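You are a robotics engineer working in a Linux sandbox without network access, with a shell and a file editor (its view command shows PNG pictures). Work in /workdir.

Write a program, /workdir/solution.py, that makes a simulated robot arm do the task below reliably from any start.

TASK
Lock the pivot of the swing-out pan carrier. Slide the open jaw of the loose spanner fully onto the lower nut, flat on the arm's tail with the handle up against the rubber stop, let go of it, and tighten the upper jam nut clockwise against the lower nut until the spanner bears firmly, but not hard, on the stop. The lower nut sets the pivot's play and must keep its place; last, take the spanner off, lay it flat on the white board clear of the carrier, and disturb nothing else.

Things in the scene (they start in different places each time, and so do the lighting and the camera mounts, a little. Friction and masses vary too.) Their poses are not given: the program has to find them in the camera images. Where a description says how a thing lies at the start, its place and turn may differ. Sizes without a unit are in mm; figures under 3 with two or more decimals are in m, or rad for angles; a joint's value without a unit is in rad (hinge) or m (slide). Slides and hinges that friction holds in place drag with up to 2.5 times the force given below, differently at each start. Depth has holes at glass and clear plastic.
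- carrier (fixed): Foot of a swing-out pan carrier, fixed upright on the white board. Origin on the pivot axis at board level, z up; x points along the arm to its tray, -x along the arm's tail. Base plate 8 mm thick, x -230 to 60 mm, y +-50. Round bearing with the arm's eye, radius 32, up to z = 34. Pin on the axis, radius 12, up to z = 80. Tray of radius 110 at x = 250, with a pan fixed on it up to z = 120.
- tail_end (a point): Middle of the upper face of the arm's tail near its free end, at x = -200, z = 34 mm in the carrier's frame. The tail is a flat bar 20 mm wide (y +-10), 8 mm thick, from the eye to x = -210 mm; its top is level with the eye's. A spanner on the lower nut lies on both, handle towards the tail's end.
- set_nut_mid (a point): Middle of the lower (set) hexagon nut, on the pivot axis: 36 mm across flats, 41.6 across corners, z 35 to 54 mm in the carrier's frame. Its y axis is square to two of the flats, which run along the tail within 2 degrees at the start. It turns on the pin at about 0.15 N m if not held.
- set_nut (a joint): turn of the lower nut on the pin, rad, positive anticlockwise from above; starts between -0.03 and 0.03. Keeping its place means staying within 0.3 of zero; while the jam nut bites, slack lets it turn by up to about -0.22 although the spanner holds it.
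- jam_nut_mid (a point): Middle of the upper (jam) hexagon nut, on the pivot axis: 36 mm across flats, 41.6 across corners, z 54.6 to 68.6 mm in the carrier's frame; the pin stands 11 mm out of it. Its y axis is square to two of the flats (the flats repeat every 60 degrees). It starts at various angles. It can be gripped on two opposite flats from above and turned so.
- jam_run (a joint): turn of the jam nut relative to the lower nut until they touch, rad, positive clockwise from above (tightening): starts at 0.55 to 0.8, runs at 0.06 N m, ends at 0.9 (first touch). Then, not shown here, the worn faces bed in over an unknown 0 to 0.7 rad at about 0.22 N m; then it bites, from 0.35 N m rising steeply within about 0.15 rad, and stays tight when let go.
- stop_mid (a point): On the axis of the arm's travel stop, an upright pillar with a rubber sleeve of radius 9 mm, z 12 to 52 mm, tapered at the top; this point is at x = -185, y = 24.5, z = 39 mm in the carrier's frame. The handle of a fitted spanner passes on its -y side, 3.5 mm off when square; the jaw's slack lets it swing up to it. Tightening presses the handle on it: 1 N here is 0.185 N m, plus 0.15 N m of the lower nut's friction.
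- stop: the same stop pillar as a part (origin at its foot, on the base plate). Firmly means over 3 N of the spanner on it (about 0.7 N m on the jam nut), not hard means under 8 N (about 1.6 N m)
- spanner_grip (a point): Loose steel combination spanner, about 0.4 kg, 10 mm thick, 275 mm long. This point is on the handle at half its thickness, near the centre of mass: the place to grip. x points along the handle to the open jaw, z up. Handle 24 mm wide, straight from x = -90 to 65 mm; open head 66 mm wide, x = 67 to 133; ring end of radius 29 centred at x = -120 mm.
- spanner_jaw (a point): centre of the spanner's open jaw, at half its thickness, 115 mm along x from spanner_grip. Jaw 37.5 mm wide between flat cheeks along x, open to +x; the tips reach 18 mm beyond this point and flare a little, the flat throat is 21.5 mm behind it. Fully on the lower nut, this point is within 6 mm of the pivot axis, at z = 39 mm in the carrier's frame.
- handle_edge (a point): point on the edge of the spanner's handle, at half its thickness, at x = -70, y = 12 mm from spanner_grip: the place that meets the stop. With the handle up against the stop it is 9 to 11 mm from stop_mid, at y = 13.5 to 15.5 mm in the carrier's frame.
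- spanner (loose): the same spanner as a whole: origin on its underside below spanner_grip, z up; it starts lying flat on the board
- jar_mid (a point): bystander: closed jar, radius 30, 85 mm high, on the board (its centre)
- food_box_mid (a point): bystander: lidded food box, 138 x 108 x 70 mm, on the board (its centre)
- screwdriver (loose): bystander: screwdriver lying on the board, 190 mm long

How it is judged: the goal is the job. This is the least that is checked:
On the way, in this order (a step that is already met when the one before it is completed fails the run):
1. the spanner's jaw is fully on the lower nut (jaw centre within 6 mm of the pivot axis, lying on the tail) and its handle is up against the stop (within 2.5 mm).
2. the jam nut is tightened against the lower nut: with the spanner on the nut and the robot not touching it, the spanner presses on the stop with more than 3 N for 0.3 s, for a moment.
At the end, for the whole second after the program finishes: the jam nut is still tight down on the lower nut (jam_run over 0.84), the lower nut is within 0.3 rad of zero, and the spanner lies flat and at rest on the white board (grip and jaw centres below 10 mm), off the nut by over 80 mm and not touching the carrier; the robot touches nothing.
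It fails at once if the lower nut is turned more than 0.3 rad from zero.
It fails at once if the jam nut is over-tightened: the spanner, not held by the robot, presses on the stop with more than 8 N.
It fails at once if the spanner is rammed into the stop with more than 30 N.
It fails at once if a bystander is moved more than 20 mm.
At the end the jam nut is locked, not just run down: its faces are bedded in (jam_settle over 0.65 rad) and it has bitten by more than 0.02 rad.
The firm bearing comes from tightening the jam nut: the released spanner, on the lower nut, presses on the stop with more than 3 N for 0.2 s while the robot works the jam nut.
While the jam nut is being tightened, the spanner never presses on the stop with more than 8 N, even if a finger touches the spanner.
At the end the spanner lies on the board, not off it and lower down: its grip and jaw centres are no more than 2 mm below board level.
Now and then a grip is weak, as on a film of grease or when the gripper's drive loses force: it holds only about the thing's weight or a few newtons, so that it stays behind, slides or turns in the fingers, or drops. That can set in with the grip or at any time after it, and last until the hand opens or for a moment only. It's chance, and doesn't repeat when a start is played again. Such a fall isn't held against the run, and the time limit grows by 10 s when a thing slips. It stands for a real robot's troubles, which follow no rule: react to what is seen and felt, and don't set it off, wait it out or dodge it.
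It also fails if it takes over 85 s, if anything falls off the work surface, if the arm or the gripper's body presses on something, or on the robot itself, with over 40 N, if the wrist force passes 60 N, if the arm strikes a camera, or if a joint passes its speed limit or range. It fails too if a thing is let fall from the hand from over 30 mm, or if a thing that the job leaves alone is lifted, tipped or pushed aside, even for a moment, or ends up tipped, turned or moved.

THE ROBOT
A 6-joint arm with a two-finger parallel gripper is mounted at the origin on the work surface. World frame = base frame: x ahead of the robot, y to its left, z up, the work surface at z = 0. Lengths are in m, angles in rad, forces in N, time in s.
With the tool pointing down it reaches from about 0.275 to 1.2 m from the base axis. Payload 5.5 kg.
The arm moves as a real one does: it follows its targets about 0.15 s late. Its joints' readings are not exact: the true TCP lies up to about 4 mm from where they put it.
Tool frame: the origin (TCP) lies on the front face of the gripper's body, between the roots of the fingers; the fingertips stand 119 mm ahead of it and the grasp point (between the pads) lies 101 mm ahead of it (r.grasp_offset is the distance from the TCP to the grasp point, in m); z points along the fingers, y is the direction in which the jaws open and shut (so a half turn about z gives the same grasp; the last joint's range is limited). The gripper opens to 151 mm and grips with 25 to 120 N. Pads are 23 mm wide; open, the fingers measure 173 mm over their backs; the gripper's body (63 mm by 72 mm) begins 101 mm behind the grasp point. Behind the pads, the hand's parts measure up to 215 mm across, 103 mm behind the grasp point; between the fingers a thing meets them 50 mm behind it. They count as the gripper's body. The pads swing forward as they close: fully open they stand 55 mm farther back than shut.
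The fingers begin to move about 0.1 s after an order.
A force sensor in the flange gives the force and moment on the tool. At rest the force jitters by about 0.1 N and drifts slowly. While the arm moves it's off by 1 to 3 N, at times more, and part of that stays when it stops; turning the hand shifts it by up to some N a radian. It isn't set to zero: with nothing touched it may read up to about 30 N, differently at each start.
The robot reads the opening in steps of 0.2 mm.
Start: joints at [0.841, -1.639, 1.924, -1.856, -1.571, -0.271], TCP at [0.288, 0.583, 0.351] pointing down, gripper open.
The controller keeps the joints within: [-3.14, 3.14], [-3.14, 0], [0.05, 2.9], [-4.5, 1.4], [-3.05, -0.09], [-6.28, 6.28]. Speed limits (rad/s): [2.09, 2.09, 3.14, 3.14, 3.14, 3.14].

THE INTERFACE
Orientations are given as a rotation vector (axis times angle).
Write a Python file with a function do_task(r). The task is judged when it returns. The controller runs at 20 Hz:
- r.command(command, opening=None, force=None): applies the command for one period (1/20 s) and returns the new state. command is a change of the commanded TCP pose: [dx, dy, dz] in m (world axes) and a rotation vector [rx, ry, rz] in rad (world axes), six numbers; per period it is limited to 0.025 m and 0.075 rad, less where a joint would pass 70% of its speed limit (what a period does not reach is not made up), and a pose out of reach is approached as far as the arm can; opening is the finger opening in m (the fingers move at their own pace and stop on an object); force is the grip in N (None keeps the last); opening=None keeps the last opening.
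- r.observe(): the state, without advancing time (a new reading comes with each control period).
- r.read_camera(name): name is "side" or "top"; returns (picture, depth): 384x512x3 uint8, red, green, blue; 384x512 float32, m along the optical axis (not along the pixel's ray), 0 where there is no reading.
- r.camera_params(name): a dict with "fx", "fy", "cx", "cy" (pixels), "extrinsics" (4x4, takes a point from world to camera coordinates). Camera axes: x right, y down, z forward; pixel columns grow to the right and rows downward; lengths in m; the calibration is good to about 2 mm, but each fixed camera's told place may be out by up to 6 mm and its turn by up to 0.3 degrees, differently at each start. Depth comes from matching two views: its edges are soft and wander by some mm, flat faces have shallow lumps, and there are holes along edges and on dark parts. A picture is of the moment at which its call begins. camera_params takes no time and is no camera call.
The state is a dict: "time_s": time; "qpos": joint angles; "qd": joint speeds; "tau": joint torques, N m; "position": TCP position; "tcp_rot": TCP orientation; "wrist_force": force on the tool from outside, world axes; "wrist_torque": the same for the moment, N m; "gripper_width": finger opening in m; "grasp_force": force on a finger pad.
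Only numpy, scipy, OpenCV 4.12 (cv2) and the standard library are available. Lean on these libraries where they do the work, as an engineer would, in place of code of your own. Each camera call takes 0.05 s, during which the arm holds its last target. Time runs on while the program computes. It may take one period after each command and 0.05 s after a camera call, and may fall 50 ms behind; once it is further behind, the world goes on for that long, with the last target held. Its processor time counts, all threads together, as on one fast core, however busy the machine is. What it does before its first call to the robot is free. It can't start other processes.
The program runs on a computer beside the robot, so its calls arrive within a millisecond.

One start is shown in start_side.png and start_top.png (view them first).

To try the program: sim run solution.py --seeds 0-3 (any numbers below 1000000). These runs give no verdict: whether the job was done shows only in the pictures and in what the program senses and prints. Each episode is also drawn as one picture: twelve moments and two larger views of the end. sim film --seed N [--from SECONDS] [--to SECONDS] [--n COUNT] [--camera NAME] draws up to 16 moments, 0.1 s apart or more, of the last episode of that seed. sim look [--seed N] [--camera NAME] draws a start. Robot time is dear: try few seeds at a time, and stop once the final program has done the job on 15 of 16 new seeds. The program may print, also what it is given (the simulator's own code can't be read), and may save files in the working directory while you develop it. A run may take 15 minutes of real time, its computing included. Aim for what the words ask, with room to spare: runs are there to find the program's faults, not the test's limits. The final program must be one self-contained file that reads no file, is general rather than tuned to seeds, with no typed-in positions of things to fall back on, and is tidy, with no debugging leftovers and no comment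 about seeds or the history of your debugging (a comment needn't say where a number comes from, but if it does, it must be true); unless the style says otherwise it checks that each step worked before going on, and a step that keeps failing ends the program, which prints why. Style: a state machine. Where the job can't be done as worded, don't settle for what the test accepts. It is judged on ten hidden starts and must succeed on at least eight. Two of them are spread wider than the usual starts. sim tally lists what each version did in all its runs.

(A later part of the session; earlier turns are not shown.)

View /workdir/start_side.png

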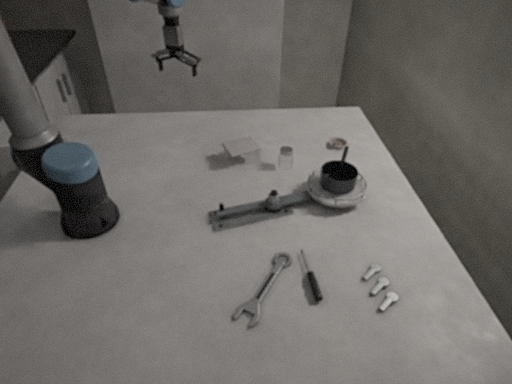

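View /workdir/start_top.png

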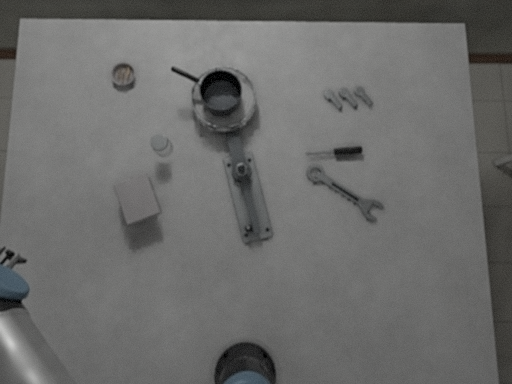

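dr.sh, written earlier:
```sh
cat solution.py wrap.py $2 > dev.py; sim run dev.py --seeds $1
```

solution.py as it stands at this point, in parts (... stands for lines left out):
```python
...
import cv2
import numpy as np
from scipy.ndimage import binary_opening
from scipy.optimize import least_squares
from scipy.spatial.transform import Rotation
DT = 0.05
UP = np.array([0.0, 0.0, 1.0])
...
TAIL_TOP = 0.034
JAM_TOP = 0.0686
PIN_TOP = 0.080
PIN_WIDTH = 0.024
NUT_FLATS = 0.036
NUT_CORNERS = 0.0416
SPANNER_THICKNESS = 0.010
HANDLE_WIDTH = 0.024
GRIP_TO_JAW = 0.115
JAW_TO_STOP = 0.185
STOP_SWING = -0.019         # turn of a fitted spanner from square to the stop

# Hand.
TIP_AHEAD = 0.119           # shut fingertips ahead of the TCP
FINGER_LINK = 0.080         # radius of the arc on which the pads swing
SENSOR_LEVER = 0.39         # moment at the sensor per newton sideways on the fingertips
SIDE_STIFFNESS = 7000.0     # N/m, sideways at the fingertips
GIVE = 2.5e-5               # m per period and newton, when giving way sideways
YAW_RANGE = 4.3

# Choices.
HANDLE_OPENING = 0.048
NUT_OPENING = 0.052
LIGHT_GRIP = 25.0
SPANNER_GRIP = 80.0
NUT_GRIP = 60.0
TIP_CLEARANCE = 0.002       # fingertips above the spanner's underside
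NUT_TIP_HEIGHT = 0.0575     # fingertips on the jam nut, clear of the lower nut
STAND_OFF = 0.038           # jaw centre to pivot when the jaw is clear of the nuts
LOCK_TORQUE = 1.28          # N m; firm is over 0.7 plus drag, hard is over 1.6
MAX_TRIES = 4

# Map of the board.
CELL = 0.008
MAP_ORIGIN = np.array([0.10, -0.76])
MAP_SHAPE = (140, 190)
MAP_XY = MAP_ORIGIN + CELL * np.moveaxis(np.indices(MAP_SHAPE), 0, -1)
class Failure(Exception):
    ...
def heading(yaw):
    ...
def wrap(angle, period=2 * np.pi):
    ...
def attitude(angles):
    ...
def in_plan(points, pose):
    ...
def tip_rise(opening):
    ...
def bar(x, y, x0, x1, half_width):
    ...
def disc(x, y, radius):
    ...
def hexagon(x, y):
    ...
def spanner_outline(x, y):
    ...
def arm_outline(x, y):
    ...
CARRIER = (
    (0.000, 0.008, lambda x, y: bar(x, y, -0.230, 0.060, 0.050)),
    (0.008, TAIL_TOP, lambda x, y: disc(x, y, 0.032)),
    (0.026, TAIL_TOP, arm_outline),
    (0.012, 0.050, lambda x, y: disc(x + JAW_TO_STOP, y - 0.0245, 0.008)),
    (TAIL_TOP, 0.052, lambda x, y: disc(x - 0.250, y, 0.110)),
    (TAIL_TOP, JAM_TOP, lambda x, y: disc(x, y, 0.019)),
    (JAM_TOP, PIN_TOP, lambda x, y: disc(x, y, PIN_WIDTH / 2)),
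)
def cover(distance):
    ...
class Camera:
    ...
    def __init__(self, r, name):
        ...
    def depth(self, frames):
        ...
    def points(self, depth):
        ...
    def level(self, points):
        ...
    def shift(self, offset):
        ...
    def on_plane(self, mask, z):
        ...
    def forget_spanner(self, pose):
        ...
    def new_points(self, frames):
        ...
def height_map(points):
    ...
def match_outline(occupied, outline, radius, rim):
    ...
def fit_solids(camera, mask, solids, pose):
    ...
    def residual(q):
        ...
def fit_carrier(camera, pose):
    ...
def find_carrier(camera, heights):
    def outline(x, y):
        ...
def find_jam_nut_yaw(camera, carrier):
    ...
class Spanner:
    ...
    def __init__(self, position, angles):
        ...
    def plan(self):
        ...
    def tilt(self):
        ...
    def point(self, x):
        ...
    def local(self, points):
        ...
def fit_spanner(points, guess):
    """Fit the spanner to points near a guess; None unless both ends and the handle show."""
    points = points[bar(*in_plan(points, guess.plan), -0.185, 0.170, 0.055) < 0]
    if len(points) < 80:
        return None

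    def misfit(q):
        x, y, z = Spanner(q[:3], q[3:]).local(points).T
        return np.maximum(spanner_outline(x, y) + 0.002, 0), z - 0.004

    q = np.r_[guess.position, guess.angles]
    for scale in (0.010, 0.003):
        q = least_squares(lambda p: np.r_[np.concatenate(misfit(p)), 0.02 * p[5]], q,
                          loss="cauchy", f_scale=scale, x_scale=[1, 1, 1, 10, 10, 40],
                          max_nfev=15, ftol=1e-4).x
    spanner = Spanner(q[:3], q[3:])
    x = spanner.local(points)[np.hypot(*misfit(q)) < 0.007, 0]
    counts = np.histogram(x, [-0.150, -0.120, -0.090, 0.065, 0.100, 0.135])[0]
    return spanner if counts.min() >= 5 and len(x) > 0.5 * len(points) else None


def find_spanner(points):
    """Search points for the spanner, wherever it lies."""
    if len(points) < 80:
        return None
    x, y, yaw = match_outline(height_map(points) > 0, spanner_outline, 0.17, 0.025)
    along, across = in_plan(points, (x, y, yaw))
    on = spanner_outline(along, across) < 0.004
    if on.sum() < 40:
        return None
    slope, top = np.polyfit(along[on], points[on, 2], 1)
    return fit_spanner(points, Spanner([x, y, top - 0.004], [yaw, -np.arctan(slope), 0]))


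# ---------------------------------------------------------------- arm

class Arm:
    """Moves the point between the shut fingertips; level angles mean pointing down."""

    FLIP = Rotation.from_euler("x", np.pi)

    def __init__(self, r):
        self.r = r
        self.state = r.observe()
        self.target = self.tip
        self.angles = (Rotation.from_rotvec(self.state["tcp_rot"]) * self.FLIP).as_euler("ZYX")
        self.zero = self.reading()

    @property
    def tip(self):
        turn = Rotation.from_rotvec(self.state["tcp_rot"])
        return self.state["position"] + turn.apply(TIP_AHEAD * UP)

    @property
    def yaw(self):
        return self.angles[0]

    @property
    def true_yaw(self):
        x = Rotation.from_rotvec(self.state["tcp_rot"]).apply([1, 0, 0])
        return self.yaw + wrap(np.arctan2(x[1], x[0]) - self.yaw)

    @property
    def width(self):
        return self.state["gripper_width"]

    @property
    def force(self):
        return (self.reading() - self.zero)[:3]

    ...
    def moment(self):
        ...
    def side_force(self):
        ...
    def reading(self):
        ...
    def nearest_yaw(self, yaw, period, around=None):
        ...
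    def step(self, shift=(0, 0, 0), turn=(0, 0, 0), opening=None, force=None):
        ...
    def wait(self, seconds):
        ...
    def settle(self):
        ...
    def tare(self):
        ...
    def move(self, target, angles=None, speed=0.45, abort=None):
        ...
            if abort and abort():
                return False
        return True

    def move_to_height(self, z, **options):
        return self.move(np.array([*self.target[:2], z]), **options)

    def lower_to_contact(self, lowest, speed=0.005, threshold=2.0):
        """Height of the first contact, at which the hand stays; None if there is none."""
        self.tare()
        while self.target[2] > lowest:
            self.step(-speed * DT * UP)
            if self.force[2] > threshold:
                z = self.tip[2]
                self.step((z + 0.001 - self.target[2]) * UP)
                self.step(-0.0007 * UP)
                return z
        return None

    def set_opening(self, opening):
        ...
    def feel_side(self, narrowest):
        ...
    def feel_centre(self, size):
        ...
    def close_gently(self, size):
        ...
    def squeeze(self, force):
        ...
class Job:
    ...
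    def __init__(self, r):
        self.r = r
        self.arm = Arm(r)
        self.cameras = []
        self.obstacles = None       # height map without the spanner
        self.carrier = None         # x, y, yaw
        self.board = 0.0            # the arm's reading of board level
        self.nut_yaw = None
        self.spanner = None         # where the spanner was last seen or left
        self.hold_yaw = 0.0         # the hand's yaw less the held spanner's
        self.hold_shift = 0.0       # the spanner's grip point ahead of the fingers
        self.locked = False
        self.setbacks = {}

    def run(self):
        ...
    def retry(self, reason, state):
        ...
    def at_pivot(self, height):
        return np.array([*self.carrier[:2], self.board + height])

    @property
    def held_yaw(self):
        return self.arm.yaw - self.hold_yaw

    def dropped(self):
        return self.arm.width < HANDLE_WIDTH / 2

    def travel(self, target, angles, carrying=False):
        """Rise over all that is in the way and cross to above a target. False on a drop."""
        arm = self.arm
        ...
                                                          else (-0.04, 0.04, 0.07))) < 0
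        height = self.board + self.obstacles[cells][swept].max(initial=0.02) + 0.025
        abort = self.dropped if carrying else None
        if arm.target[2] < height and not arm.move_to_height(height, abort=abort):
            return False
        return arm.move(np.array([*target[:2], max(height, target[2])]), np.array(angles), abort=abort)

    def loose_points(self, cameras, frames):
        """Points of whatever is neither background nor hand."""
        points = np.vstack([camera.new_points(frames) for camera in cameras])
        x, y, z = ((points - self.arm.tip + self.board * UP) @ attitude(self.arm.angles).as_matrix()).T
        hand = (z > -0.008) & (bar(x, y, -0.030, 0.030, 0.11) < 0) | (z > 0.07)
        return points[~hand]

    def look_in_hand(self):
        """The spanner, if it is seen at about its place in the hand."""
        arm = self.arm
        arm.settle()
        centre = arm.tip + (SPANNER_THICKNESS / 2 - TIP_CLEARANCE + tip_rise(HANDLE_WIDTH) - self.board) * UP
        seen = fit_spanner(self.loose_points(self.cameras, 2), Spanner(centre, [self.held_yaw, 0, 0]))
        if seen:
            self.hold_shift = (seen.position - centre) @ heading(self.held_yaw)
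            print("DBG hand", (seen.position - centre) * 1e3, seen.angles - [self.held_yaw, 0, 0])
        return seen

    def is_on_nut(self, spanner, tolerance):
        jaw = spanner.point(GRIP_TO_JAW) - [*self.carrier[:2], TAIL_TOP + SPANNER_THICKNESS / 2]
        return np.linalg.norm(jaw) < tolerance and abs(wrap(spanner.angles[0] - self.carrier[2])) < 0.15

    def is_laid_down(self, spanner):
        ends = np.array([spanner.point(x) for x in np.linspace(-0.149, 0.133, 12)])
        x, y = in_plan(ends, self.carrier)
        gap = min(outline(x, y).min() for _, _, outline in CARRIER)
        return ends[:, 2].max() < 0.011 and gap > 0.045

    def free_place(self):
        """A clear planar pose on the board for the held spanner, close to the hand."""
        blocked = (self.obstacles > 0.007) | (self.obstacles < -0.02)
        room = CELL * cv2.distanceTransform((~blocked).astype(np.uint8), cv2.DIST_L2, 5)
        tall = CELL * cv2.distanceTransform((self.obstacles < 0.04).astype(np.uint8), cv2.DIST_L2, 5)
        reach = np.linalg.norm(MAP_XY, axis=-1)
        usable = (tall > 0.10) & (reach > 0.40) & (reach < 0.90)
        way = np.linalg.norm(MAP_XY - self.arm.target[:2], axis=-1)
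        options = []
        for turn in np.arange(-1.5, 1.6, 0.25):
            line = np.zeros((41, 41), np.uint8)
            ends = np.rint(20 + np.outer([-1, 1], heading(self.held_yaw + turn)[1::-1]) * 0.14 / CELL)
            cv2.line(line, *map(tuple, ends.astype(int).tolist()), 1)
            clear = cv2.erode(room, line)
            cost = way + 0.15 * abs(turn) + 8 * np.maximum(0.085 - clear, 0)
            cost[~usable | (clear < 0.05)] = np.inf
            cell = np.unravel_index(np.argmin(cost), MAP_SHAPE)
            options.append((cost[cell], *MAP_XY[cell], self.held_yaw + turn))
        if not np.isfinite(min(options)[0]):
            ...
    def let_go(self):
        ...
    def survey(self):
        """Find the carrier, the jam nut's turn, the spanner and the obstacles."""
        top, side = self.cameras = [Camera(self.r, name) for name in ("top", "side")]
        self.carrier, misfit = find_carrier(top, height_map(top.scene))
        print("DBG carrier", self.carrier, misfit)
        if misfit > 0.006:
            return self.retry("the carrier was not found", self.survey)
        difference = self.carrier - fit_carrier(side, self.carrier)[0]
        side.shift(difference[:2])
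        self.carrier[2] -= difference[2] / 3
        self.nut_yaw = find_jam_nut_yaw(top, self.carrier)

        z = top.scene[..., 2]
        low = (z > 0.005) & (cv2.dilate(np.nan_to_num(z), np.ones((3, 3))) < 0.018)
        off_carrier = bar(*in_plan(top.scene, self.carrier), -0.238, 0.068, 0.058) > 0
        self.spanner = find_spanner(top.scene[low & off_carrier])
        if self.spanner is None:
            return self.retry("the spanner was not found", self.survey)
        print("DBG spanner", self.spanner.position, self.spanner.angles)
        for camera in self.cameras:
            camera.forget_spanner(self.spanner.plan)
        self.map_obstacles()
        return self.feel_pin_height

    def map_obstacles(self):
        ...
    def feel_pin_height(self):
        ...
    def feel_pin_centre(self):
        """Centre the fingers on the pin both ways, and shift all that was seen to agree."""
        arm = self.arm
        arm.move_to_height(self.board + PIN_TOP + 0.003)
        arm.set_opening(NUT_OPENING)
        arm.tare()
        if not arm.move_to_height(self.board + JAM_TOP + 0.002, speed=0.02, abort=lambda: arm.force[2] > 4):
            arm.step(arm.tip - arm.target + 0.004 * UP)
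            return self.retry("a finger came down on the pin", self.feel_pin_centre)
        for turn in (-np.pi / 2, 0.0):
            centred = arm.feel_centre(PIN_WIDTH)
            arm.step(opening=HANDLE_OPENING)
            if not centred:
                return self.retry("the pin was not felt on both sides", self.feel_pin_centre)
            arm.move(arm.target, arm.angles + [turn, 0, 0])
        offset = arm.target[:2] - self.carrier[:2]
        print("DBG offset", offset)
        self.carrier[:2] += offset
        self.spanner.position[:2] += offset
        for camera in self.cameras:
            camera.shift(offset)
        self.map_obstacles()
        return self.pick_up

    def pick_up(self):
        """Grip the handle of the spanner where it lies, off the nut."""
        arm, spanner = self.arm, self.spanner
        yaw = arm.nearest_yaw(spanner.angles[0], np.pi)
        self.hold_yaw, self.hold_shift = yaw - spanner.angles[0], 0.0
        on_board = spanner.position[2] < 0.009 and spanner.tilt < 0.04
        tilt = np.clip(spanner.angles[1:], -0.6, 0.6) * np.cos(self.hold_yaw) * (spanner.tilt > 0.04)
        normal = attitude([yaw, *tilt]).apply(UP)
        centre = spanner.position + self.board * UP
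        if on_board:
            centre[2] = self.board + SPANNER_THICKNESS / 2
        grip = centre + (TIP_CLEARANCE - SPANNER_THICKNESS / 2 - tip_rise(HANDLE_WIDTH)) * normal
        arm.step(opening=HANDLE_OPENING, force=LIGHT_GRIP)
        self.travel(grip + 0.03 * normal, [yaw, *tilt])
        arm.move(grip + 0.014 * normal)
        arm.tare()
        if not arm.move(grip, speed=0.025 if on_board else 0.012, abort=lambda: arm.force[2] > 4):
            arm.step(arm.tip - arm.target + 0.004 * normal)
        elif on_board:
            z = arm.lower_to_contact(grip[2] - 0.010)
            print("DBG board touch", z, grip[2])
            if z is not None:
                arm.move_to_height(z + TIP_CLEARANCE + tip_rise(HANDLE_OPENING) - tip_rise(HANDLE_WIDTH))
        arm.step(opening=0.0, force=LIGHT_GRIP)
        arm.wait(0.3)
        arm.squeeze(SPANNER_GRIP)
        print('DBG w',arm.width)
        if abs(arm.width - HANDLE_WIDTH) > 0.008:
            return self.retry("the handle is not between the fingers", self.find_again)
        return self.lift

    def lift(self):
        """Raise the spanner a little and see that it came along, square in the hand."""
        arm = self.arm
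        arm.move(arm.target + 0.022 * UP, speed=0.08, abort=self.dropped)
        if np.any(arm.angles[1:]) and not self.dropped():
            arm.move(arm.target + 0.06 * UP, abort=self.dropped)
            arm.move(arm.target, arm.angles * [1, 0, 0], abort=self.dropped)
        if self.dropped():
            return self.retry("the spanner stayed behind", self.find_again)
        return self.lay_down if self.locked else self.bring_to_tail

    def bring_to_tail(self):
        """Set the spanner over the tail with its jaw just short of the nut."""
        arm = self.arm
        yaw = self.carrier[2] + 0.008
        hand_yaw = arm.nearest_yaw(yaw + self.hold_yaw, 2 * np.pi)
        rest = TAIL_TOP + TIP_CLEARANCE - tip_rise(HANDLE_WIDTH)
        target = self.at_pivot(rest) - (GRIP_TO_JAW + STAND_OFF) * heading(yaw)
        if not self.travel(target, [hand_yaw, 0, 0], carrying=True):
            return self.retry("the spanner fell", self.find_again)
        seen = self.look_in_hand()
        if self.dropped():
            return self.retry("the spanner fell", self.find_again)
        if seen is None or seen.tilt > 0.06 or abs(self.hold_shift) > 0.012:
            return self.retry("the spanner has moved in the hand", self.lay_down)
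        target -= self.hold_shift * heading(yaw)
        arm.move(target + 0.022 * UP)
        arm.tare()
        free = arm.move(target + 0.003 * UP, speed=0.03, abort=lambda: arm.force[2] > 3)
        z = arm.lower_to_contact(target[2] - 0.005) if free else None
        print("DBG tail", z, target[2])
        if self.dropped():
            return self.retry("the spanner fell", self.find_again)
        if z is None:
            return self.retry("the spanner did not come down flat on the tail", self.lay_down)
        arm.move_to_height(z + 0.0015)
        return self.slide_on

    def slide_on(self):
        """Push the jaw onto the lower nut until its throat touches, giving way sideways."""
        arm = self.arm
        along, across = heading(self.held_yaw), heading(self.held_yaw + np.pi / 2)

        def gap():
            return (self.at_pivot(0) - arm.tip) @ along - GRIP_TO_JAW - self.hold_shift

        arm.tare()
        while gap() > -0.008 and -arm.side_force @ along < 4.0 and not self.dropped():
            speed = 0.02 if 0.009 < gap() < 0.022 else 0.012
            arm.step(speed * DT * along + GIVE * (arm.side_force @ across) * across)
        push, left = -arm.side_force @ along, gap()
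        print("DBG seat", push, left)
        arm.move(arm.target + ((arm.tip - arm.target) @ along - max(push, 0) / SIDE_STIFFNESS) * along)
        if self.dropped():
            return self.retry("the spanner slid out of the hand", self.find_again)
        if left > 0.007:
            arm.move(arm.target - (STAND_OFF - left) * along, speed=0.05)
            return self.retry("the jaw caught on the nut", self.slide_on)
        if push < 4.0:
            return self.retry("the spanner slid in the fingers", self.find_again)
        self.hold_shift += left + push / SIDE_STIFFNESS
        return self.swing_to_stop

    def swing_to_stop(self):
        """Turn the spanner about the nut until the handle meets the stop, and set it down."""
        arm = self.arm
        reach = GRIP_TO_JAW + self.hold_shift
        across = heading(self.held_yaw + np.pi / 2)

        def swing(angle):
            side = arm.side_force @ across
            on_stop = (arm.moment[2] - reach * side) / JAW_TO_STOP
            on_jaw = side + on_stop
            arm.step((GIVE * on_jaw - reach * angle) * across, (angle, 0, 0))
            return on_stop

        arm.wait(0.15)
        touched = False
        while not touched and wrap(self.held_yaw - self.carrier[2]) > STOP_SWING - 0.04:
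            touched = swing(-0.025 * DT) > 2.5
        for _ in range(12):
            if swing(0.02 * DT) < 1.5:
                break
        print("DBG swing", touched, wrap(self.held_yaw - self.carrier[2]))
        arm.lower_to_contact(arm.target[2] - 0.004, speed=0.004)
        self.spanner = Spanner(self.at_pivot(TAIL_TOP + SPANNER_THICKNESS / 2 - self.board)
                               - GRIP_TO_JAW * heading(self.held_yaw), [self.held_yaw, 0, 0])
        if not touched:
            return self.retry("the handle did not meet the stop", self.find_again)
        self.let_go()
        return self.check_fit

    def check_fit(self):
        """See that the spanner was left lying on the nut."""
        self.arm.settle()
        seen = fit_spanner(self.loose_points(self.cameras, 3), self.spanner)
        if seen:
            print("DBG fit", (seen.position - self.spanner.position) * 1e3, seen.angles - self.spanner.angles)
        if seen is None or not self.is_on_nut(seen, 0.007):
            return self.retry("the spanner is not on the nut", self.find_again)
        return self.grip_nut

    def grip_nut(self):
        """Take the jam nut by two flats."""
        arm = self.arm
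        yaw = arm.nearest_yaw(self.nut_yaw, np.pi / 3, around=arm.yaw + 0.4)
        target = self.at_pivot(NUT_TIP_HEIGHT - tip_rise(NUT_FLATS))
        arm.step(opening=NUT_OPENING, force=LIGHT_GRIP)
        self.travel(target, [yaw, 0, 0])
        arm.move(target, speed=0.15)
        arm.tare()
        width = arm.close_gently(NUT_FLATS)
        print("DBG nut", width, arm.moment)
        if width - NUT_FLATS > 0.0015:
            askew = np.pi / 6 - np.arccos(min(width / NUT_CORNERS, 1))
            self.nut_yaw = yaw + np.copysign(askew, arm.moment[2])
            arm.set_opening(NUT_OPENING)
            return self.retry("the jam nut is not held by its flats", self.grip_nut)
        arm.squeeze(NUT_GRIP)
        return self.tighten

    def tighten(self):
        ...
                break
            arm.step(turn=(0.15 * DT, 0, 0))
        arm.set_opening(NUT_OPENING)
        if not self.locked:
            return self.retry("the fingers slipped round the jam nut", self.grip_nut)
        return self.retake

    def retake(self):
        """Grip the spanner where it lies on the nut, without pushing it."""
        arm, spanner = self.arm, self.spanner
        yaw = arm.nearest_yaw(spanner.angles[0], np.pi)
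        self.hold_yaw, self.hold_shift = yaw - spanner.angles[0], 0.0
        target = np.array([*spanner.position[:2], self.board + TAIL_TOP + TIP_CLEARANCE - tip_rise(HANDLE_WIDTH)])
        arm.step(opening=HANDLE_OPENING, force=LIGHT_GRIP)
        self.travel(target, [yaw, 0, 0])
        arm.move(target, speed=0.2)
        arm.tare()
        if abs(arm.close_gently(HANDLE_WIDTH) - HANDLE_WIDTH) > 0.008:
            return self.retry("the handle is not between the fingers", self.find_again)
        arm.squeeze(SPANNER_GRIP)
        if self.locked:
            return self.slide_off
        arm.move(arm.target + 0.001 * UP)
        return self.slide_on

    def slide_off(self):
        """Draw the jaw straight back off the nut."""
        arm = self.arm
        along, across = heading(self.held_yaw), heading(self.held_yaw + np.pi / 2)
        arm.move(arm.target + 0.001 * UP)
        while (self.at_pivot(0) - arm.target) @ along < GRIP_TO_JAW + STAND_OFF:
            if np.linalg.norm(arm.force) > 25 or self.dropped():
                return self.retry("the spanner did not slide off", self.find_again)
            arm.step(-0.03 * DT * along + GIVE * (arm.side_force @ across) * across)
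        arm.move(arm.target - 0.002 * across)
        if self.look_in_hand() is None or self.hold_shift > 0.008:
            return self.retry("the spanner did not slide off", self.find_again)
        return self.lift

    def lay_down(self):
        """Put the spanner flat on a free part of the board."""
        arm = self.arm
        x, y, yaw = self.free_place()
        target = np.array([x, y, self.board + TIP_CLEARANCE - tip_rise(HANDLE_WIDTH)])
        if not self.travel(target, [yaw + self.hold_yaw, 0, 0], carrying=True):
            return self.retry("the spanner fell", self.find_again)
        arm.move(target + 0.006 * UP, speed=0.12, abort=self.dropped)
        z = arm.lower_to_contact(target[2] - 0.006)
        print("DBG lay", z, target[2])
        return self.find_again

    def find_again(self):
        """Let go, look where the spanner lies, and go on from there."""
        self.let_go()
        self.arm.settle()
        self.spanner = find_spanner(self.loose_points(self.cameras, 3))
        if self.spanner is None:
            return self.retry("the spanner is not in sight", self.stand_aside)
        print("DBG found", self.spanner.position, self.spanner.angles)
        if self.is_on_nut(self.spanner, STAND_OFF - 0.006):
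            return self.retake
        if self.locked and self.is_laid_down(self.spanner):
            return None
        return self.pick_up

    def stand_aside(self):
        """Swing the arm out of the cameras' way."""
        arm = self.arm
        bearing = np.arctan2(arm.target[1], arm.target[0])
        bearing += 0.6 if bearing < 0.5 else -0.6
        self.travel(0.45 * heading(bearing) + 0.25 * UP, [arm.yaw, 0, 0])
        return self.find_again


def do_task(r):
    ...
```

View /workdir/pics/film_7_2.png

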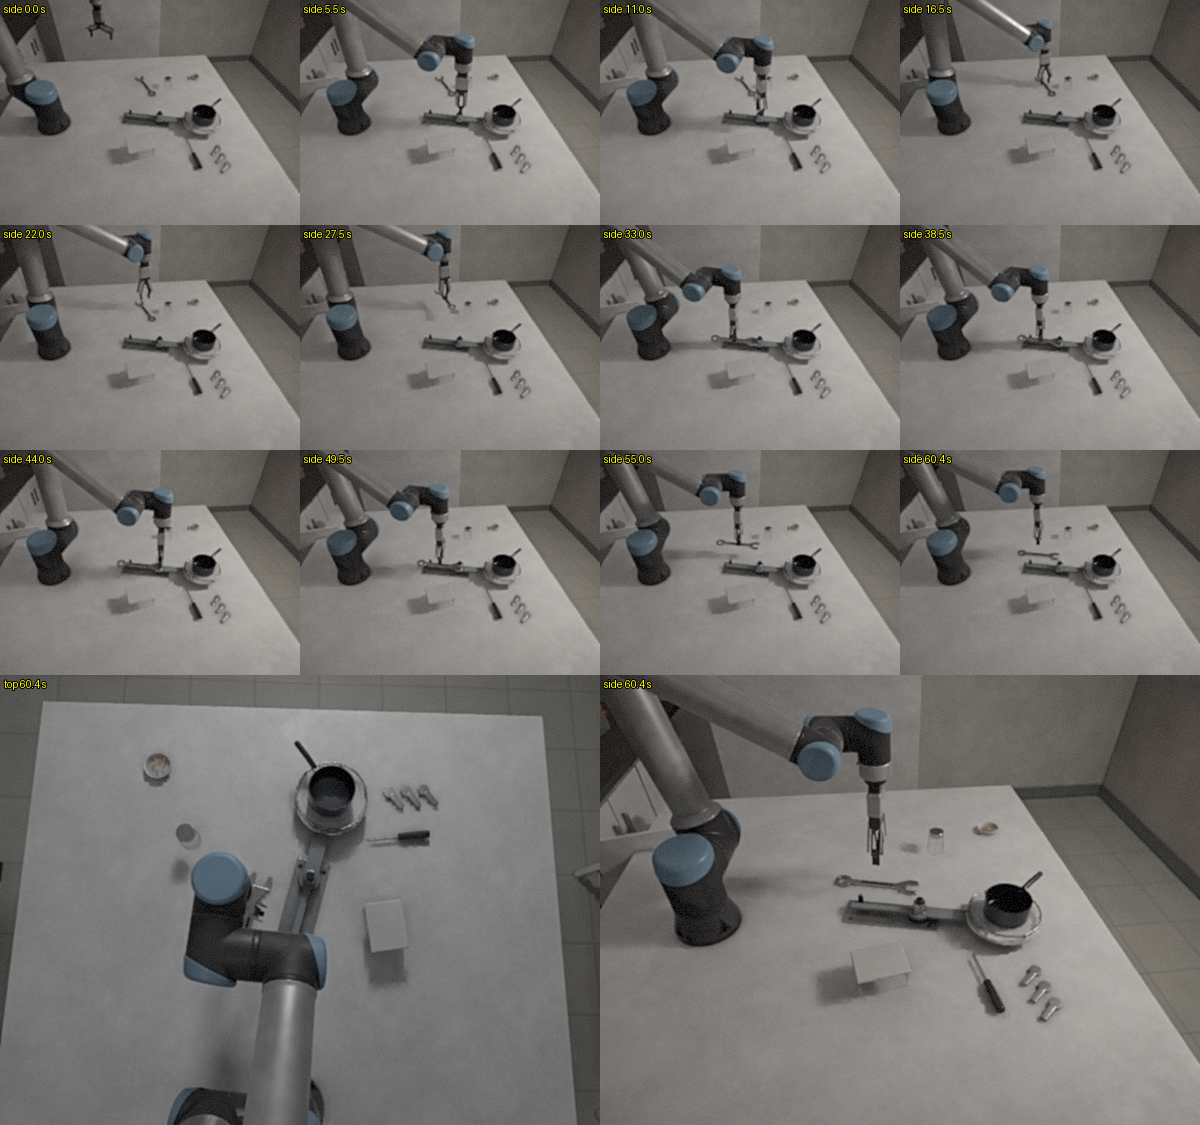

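```bash
cd /workdir; python3 - <<'E'
s=open('solution.py').read()
def rep(a,b,n=1):
    global s
    assert s.count(a)>=1,a
    s=s.replace(a,b)
def between(a,b,new):
    global s
    i=s.index(a); j=s.index(b,i); s=s[:i]+new+s[j:]
rep("YAW_RANGE = 4.3","NUT_FLEX = 5.4e-5           # m that the opening reads short per newton of grip on the nut\nYAW_RANGE = 4.3")
rep("speed=0.005, threshold=2.0):","speed=0.005):"); rep("self.force[2] > threshold","self.force[2] > 3.0")
rep('''    @property
    def force(self):''','''    @property
    def grip(self):
        return self.state["grasp_force"]

    @property
    def force(self):''')
rep('''    points = points[bar(*in_plan(points, guess.plan), -0.185, 0.170, 0.055) < 0]
''','''    x, y, z = guess.local(points).T
    points = points[(bar(x, y, -0.185, 0.170, 0.055) < 0) & (np.abs(z) < 0.02 + 0.2 * np.abs(x))]
''')
rep('''        self.locked = False
''','''        self.fit_yaw = None         # the spanner's yaw when it was last held on the tail
        self.locked = False
''')
rep("        self.nut_yaw = find_jam","        self.fit_yaw = self.carrier[2]\n        self.nut_yaw = find_jam")
between("    def look_in_hand","    def is_laid_down",'''    def look_in_hand(self):
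        """The spanner, if it is seen at about its place in the hand; updates hold_shift."""
        self.arm.settle()
        along = heading(self.held_yaw)
        centre = self.arm.tip + (SPANNER_THICKNESS / 2 - TIP_BELOW - self.board) * UP
        guess = Spanner(centre + self.hold_shift * along, [self.held_yaw, 0, 0])
        seen = fit_spanner(self.loose_points(2), guess)
        if seen:
            self.hold_shift = (seen.position - centre) @ along
            print("DBG hand", (seen.position - centre) * 1e3, seen.angles - [self.held_yaw, 0, 0])
        return seen

    def jaw_gap(self, spanner):
        """How far short of the pivot the jaw of a spanner lying along the tail is; else inf."""
        x, y = in_plan(spanner.point(GRIP_TO_JAW), self.carrier)
        lying = (abs(spanner.position[2] - TAIL_TOP - SPANNER_THICKNESS / 2) < 0.006
                 and spanner.tilt < 0.06 and abs(wrap(spanner.angles[0] - self.carrier[2])) < 0.08)
        return -x if lying and abs(y) < 0.007 and x < 0.008 else np.inf

    def nut_askew(self):
        """Angle between the pads and the flats of the gripped nut, from the opening."""
        span = self.arm.width + NUT_FLEX * self.arm.grip
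        return np.pi / 6 - np.arccos(min(span / NUT_CORNERS, 1))

    def grip_place(self, spanner):
        """Place along the handle, near its middle, where the open fingers have room."""
        def cost(place):
            point = spanner.point(place)
            x, y = in_plan(MAP_XY, (*point[:2], spanner.angles[0]))
            above = self.obstacles - point[2]
            reach = np.where(above > 0.03, 0.065, 0.038)
            return np.sum((above > 0.002) & (bar(x, y, -0.016, 0.016, reach) < 0))
        return min((0.0, 0.015, 0.030, 0.045, -0.020, -0.040), key=cost)

''')
rep("def loose_points(self, cameras, frames)","def loose_points(self, frames)"); rep("for camera in cameras])","for camera in self.cameras])"); rep("loose_points(self.cameras, 3)","loose_points(3)")
rep("return points[~hand]","return points[~hand & (points[:, 2] < 0.2)]")
rep("TIP_CLEARANCE = 0.002       # fingertips above the spanner's underside","TIP_BELOW = 0.001           # shut fingertips above the underside of a held spanner")
rep("TIP_CLEARANCE - SPANNER_THICKNESS / 2 - tip_rise(HANDLE_WIDTH)","TIP_BELOW - SPANNER_THICKNESS / 2")
rep("TIP_CLEARANCE + tip_rise(HANDLE_OPENING) - tip_rise(HANDLE_WIDTH)","TIP_BELOW + tip_rise(HANDLE_OPENING)")
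rep("TIP_CLEARANCE - tip_rise(HANDLE_WIDTH)","TIP_BELOW")
s=s.replace("TIP_BELOW","TIP_HEIGHT")
rep('''        arm.set_opening(NUT_OPENING)
        arm.tare()
        if not arm.move_to_height(self.board + JAM_TOP + 0.002, speed=0.02,''','''        arm.set_opening(NUT_OPENING + 0.006 * sum(self.setbacks.values()))
        arm.tare()
        if not arm.move_to_height(self.board + JAM_TOP + 0.002, speed=0.02,''')
between("    def pick_up","    def bring_to_tail",'''    def pick_up(self):
        """Grip the handle of the spanner where it lies loose, square to its face."""
        arm, spanner = self.arm, self.spanner
        yaw = arm.nearest_yaw(spanner.angles[0], np.pi)
        self.hold_yaw, self.hold_shift = yaw - spanner.angles[0], -self.grip_place(spanner)
        flat = spanner.tilt < 0.035
        on_board = flat and spanner.position[2] < 0.009
        tilt = [0, 0] if flat else np.clip(spanner.angles[1:], -0.6, 0.6) * np.cos(self.hold_yaw)
        normal = attitude([yaw, *tilt]).apply(UP)
        centre = spanner.point(-self.hold_shift)
        centre[2] = self.board + (SPANNER_THICKNESS / 2 if on_board else centre[2])
        grip = centre + (TIP_HEIGHT - SPANNER_THICKNESS / 2) * normal
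        arm.step(opening=HANDLE_OPENING, force=LIGHT_GRIP)
        self.travel(grip + 0.04 * normal, [yaw, *tilt])
        arm.move(grip + 0.04 * normal, speed=0.2)
        arm.tare()
        if not arm.lower_guarded(grip + 0.012 * normal, 0.05) or not arm.lower_guarded(grip, 0.02):
            if (arm.tip - grip) @ normal > 0.006:
                return self.retry("the fingers came down on something", self.find_again)
        elif on_board:
            z = arm.lower_to_contact(grip[2] - 0.010)
            print("DBG board touch", z, grip[2])
            if z is not None:
                arm.move_to_height(z + TIP_HEIGHT + tip_rise(HANDLE_OPENING))
        arm.step(opening=0.0, force=LIGHT_GRIP)
        arm.wait(0.3)
        if abs(arm.width - HANDLE_WIDTH) > 0.005:
            return self.retry("the handle is not between the fingers", self.find_again)
        arm.squeeze(SPANNER_GRIP)
        return self.lift

    def lift(self):
        """Raise the spanner a little and feel that it comes along, firmly held."""
        arm = self.arm
        start = arm.target
        free = arm.move(start + 0.020 * UP, speed=0.06, abort=lambda: self.dropped() or arm.force[2] < -18)
        if self.dropped():
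            return self.retry("the spanner stayed behind", self.find_again)
        if not free or arm.grip < SPANNER_GRIP / 2:
            arm.lower_guarded(start + 0.001 * UP, 0.04)
            return self.retry("the grip is weak" if free else "the spanner is caught", self.find_again)
        return self.lay_down if self.locked else self.bring_to_tail

''')
rep('''    def lower_to_contact''','''    def lower_guarded(self, target, speed):
        """Move down to a target; on meeting something, back off it and return False."""
        rest = self.force[2]
        if self.move(target, speed=speed, abort=lambda: self.force[2] > rest + 6):
            return True
        self.step(self.tip - self.target + 0.004 * UP)
        self.step(-0.003 * UP)
        return False

    def lower_to_contact''')
between("        arm.tare()\n        if not arm.move_to_height(self.board + JAM_TOP","            return self.retry(\"a finger came",'''        if not arm.lower_guarded(np.r_[arm.target[:2], self.board + JAM_TOP + 0.002], 0.02):
''')
rep("abs(self.hold_shift) > 0.012:","self.hold_shift > 0.009:")
between("        arm.move(target + 0.022 * UP)","        print(\"DBG tail",'''        arm.move(np.r_[target[:2], arm.target[2]])
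        arm.move(target + 0.022 * UP)
        arm.tare()
        z = arm.lower_to_contact(target[2] - 0.005) if arm.lower_guarded(target + 0.004 * UP, 0.03) else None
''')
rep('''        along, across = heading(self.held_yaw), heading(self.held_yaw + np.pi / 2)

        def gap''','''        self.fit_yaw = self.held_yaw
        along, across = heading(self.held_yaw), heading(self.held_yaw + np.pi / 2)

        def gap''')
between("        self.spanner = Spanner(self.at_pivot(TAIL_TOP","        self.let_go()",'''        if not touched:
            self.fit_yaw = self.carrier[2] + STOP_SWING
            return self.retry("the handle did not meet the stop", self.find_again)
        self.fit_yaw = self.held_yaw
        self.spanner = Spanner(self.at_pivot(TAIL_TOP + SPANNER_THICKNESS / 2 - self.board)
                               - GRIP_TO_JAW * heading(self.fit_yaw), [self.fit_yaw, 0, 0])
''')
rep("not self.is_on_nut(seen, 0.007)","self.jaw_gap(seen) > 0.004")
between("        self.travel(target, [yaw, 0, 0])\n        arm.move(target, speed=0.15)","    def retake",'''        if np.linalg.norm(arm.target - target) > 0.003:
            self.travel(target, [yaw, 0, 0])
        arm.move(target, np.array([yaw, 0, 0]), speed=0.15)
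        arm.tare()
        arm.close_gently(NUT_FLATS)
        askew = self.nut_askew()
        print("DBG nut", arm.width, askew, arm.moment)
        if abs(askew) > 0.08:
            self.nut_yaw = yaw + np.copysign(askew, arm.moment[2])
            arm.set_opening(NUT_OPENING)
            return self.retry("the jam nut is not held by its flats", self.grip_nut)
        arm.squeeze(NUT_GRIP)
        return self.tighten

    def tighten(self):
        """Turn clockwise, ever slower as the torque rises, and hold the locking torque."""
        arm = self.arm
        start, held = arm.yaw, 0.0
        deadline = arm.state["time_s"] + 12
        while held < 0.6 and self.nut_askew() < 0.12 and arm.grip > NUT_GRIP / 2:
            if start - arm.yaw > 1.9 or arm.state["time_s"] > deadline:
                arm.set_opening(NUT_OPENING)
                raise Failure("the jam nut does not bite")
            torque = arm.moment[2]
            held = held + DT if torque > LOCK_TORQUE - 0.08 else 0.0
            speed = np.clip(0.4 * (LOCK_TORQUE - torque), -0.1, 0.35)
            arm.step(turn=(-speed * DT, 0, 0))
        print("DBG tight", start - arm.yaw, arm.moment, arm.width, self.nut_askew())
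        self.locked = held >= 0.6
        for _ in range(15):
            if arm.moment[2] < 0.7:
                break
            arm.step(turn=(0.15 * DT, 0, 0))
        arm.settle()
        self.nut_yaw = arm.true_yaw + max(self.nut_askew(), 0)
        arm.set_opening(NUT_OPENING)
        if not self.locked:
            return self.retry("the fingers slipped on the jam nut", self.grip_nut)
        return self.retake

''')
between('        """Grip the spanner where it lies on the nut, without','        arm.step(opening=HANDLE_OPENING','''        """Grip the spanner where it lies on the tail, without pushing it, clear of the stop."""
        arm = self.arm
        yaw = arm.nearest_yaw(self.fit_yaw, np.pi)
        distance = np.linalg.norm(self.spanner.position[:2] - self.carrier[:2])
        reach = min(distance, GRIP_TO_JAW + STAND_OFF)
        self.hold_yaw, self.hold_shift = yaw - self.fit_yaw, reach - distance
        target = self.at_pivot(TAIL_TOP + TIP_HEIGHT) - reach * heading(self.fit_yaw)
''')
rep("HANDLE_WIDTH) > 0.008:","HANDLE_WIDTH) > 0.005:")
rep("        arm.move(arm.target + 0.001 * UP)\n        return self.slide_on","        arm.move(arm.target + 0.0015 * UP)\n        return self.slide_on")
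rep("        while (self.at_pivot(0) - arm.target) @ along < GRIP_TO_JAW + STAND_OFF:","        while self.held_gap() < STAND_OFF - 0.003:")
between("        def gap():","        arm.tare()","")
s=s.replace("gap() >","self.held_gap() >").replace("< gap() <","< self.held_gap() <").replace(", gap()",", self.held_gap()")
rep('''    def dropped(self):''','''    def held_gap(self):
        """How far short of the pivot the jaw of the spanner held along the tail is."""
        return (self.at_pivot(0) - self.arm.tip) @ heading(self.held_yaw) - GRIP_TO_JAW - self.hold_shift

    def dropped(self):''')
rep("is None or self.hold_shift > 0.008:","is None or self.held_gap() < STAND_OFF - 0.008:")
between("        arm.move(target + 0.006 * UP, speed=0.12",'        return self.find_again','''        arm.move(target + 0.05 * UP, speed=0.2, abort=self.dropped)
        if arm.lower_guarded(target + 0.005 * UP, 0.06):
            arm.lower_to_contact(target[2] - 0.006)
        else:
            arm.step(force=LIGHT_GRIP)      # a crooked spanner can then swing flat
            arm.lower_guarded(target, 0.025)
''')
rep("if self.is_on_nut(self.spanner, STAND_OFF - 0.006):","if self.jaw_gap(self.spanner) < STAND_OFF + 0.03:")
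open('solution.py','w').write(s)
E
sh dr.sh 3-6
```

```text
seed 3: ran (57.54 s, 0.49 s of it while the program computed)
  peaks (forces smoothed over 0.04 s; joint_speed as a share of its limit): {'wrist_N': 27.49, 'joint_speed': 0.49}
  printed:
      0.0 s  survey
    DBG carrier [0.6301 0.072  0.0494] 0.002329452501315144
    DBG spanner [0.54   0.2751 0.0048] [-2.6418 -0.0037 -0.0006]
      1.2 s  feel_pin_height
    DBG board -0.0001817434386848643
      5.5 s  feel_pin_centre
    DBG faces (np.float64(1.0), np.float64(-0.6168897096973002)) (np.float64(-1.0), np.float64(-0.6400772053881763))
    DBG faces (np.float64(1.0), np.float64(0.05684717987641804)) (np.float64(-1.0), np.float64(0.03378247910875179))
    DBG offset [-0.0044  0.0025]
     13.7 s  pick_up
    DBG board touch -0.004102992536137856 0.0008182565613151357
     19.6 s  lift
     20.1 s  bring_to_tail
    DBG hand [ 0.1064  3.5179 -2.8868] [-0.0058  0.0071 -0.0503]
    DBG tail 0.035846964676561566 0.03481825656131514
     27.3 s  slide_on
    DBG seat 6.884715779642716 -0.0015957587764961472
     31.2 s  swing_to_stop
    DBG swing True -0.011000000000003674
     35.1 s  check_fit
    DBG fit [ 0.5822  1.4696 -0.9095] [-0.0207 -0.0122 -0.0336]
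     35.7 s  grip_nut
    DBG nut 0.035168 0.025308489981215765 [ 0.0609  0.8735 -0.0728]
     38.5 s  tighten
    DBG tight 1.1527428376716067 [-0.0014  2.0958  1.285 ] 0.03297 0.008689733727412663
     44.6 s  retake
     47.8 s  slide_off
    DBG hand [-0.0366  2.1462 -3.6287] [-0.0042 -0.0068 -0.0556]
     50.1 s  lift
     50.5 s  lay_down
     54.6 s  find_again
    DBG found [ 0.4671 -0.0702  0.0051] [ 0.0251 -0.0019  0.0009]
    DONE 56.175
    LOG 06418
seed 4: ran (56.69 s, 0.44 s of it while the program computed)
  peaks (forces smoothed over 0.04 s; joint_speed as a share of its limit): {'wrist_N': 22.95, 'joint_speed': 0.41}
  printed:
      0.0 s  survey
    DBG carrier [ 0.681   0.1052 -0.2546] 0.002257317988366543
    DBG spanner [ 0.4913 -0.3626  0.0052] [-0.0104 -0.0005 -0.0047]
      1.2 s  feel_pin_height
    DBG board -0.00018151892006941506
      5.5 s  feel_pin_centre
    DBG faces (np.float64(1.0), np.float64(-0.6200909379273132)) (np.float64(-1.0), np.float64(-0.6430372656247748))
    DBG faces (np.float64(1.0), np.float64(0.2885471237130567)) (np.float64(-1.0), np.float64(0.2655950068336443))
    DBG offset [-0.0001  0.0042]
     13.9 s  pick_up
    DBG board touch -0.0041111671336262895 0.000818481079930585
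     20.6 s  lift
     21.0 s  bring_to_tail
    DBG hand [ 6.0046  2.3574 -2.041 ] [-0.0179 -0.0015 -0.0201]
    DBG tail 0.03584528710206902 0.03481848107993059
     27.3 s  slide_on
    DBG seat 4.951151222438923 -4.390808593151673e-05
     30.9 s  swing_to_stop
    DBG swing True -0.013499999999999623
     34.9 s  check_fit
    DBG fit [-1.0865  2.3715 -1.3598] [-0.0127 -0.0195 -0.0098]
     35.5 s  grip_nut
    DBG nut 0.034853999999999996 0.01084758759446014 [-0.0208  0.8036 -0.1013]
     38.3 s  tighten
    DBG tight 1.1691619261616477 [-0.0527  2.0783  1.272 ] 0.032813 0.002228839184556186
     43.8 s  retake
     47.0 s  slide_off
    DBG hand [ 0.8848  1.2095 -3.4717] [-0.0066 -0.0098 -0.0254]
     49.3 s  lift
     49.7 s  lay_down
     53.8 s  find_again
    DBG found [0.4922 0.0175 0.0052] [-0.271  -0.0101  0.0192]
    DONE 55.325
    LOG 06864
seed 5: ran (62.43 s, 0.43 s of it while the program computed)
  peaks (forces smoothed over 0.04 s; joint_speed as a share of its limit): {'wrist_N': 27.23, 'joint_speed': 0.41}
  printed:
      0.0 s  survey
    DBG carrier [ 0.6272  0.1074 -0.1315] 0.002278483491463008
    DBG spanner [0.3836 0.328  0.0055] [-0.4749 -0.0003  0.0111]
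      1.2 s  feel_pin_height
    DBG board -0.00020470750543710725
      5.4 s  feel_pin_centre
    DBG faces (np.float64(1.0), np.float64(-0.5934956753745222)) (np.float64(-1.0), np.float64(-0.6164921599153249))
    DBG faces (np.float64(1.0), np.float64(0.2039567870377102)) (np.float64(-1.0), np.float64(0.18097345342555493))
    DBG offset [-0.0022  0.0038]
     13.8 s  pick_up
    DBG board touch -0.003992518775185722 0.0007952924945628936
     19.9 s  lift
     20.4 s  bring_to_tail
    DBG hand [ 1.8502  2.0029 -2.4661] [-0.0047 -0.0028 -0.0381]
    DBG tail 0.03577979055646903 0.034795292494562896
     25.9 s  slide_on
    DBG seat 4.220539342087271 -0.0025885996184706016
     29.7 s  swing_to_stop
    DBG swing True -0.01200000000000001
     33.6 s  check_fit
    DBG fit [ 1.009   0.6704 -0.2777] [-0.0265 -0.0161  0.0134]
     34.2 s  grip_nut
    DBG nut 0.034853999999999996 0.010504163288457491 [-0.009   0.841  -0.1482]
     37.0 s  tighten
    DBG tight 1.254319476762339 [-0.4943  2.2512  1.3125] 0.032813 0.002839200516433271
     43.4 s  retake
     46.7 s  slide_off
    DBG hand [39.7548 -4.3124 -2.5886] [-0.0029 -0.0139 -0.0134]
             the spanner did not slide off
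     48.9 s  find_again
    DBG found [0.51   0.1293 0.0386] [-0.1574 -0.0052 -0.0211]
     50.3 s  retake
     52.8 s  slide_off
    DBG hand [ 1.6419  1.6097 -3.4703] [-0.012  -0.0134  0.0051]
     55.0 s  lift
     55.5 s  lay_down
     59.5 s  find_again
    DBG found [ 0.4534 -0.0063  0.0052] [-0.1522 -0.003  -0.0144]
    DONE 61.0583
    LOG 08274
seed 6: ran (62.28 s, 0.48 s of it while the program computed)
  peaks (forces smoothed over 0.04 s; joint_speed as a share of its limit): {'wrist_N': 25.73, 'joint_speed': 0.41}
  printed:
      0.0 s  survey
    DBG carrier [ 0.7067  0.0634 -0.069 ] 0.0024141510116626797
    DBG spanner [0.381  0.3191 0.0049] [ 0.9058 -0.0039  0.0055]
      1.2 s  feel_pin_height
    DBG board -0.0002404156778253591
      5.7 s  feel_pin_centre
    DBG faces (np.float64(-1.0), np.float64(-0.7119603328402234)) (np.float64(1.0), np.float64(-0.6887798217019337))
    DBG faces (np.float64(-1.0), np.float64(0.10230979534068925)) (np.float64(1.0), np.float64(0.12541423282110128))
    DBG offset [ 0.0001 -0.0009]
     14.2 s  pick_up
    DBG board touch -0.00402365403387106 0.0007595843221746418
     20.6 s  lift
             the spanner stayed behind
     21.0 s  find_again
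    DBG found [0.3849 0.3223 0.0049] [0.9021 0.0004 0.0072]
     22.6 s  pick_up
    DBG board touch -0.004022750885908158 0.0007595843221746409
     27.5 s  lift
     27.9 s  bring_to_tail
    DBG hand [-1.6833  3.2474 -4.8996] [-0.0044 -0.0253 -0.023 ]
    DBG tail 0.03797875701896421 0.034759584322174644
     33.1 s  slide_on
    DBG seat 6.8177641734263865 -0.001129591056254693
     36.9 s  swing_to_stop
    DBG swing True -0.016000000000000014
     41.1 s  check_fit
    DBG fit [-0.5817  1.9026 -1.1717] [-0.0195 -0.014  -0.0166]
     41.8 s  grip_nut
    DBG nut 0.035168 0.025762740336561007 [ 0.1673  0.8365 -0.1299]
     44.4 s  tighten
    DBG tight 0.9909818754732332 [0.1877 2.0043 1.2685] 0.03297 0.008945884034146645
     49.5 s  retake
     52.6 s  slide_off
    DBG hand [-0.0788  3.1827 -3.3156] [-0.0178  0.0002 -0.0274]
     54.9 s  lift
     55.3 s  lay_down
     59.4 s  find_again
    DBG found [ 0.5385 -0.0614  0.0042] [-0.094  -0.0087 -0.0264]
    DONE 60.9
    LOG 29334
seed 3 drawn, picture: /workdir/pics/film_11_3.png
seed 4 drawn, picture: /workdir/pics/film_11_4.png
seed 5 drawn, picture: /workdir/pics/film_11_5.png
seed 6 drawn, picture: /workdir/pics/film_11_6.png
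4 run
```

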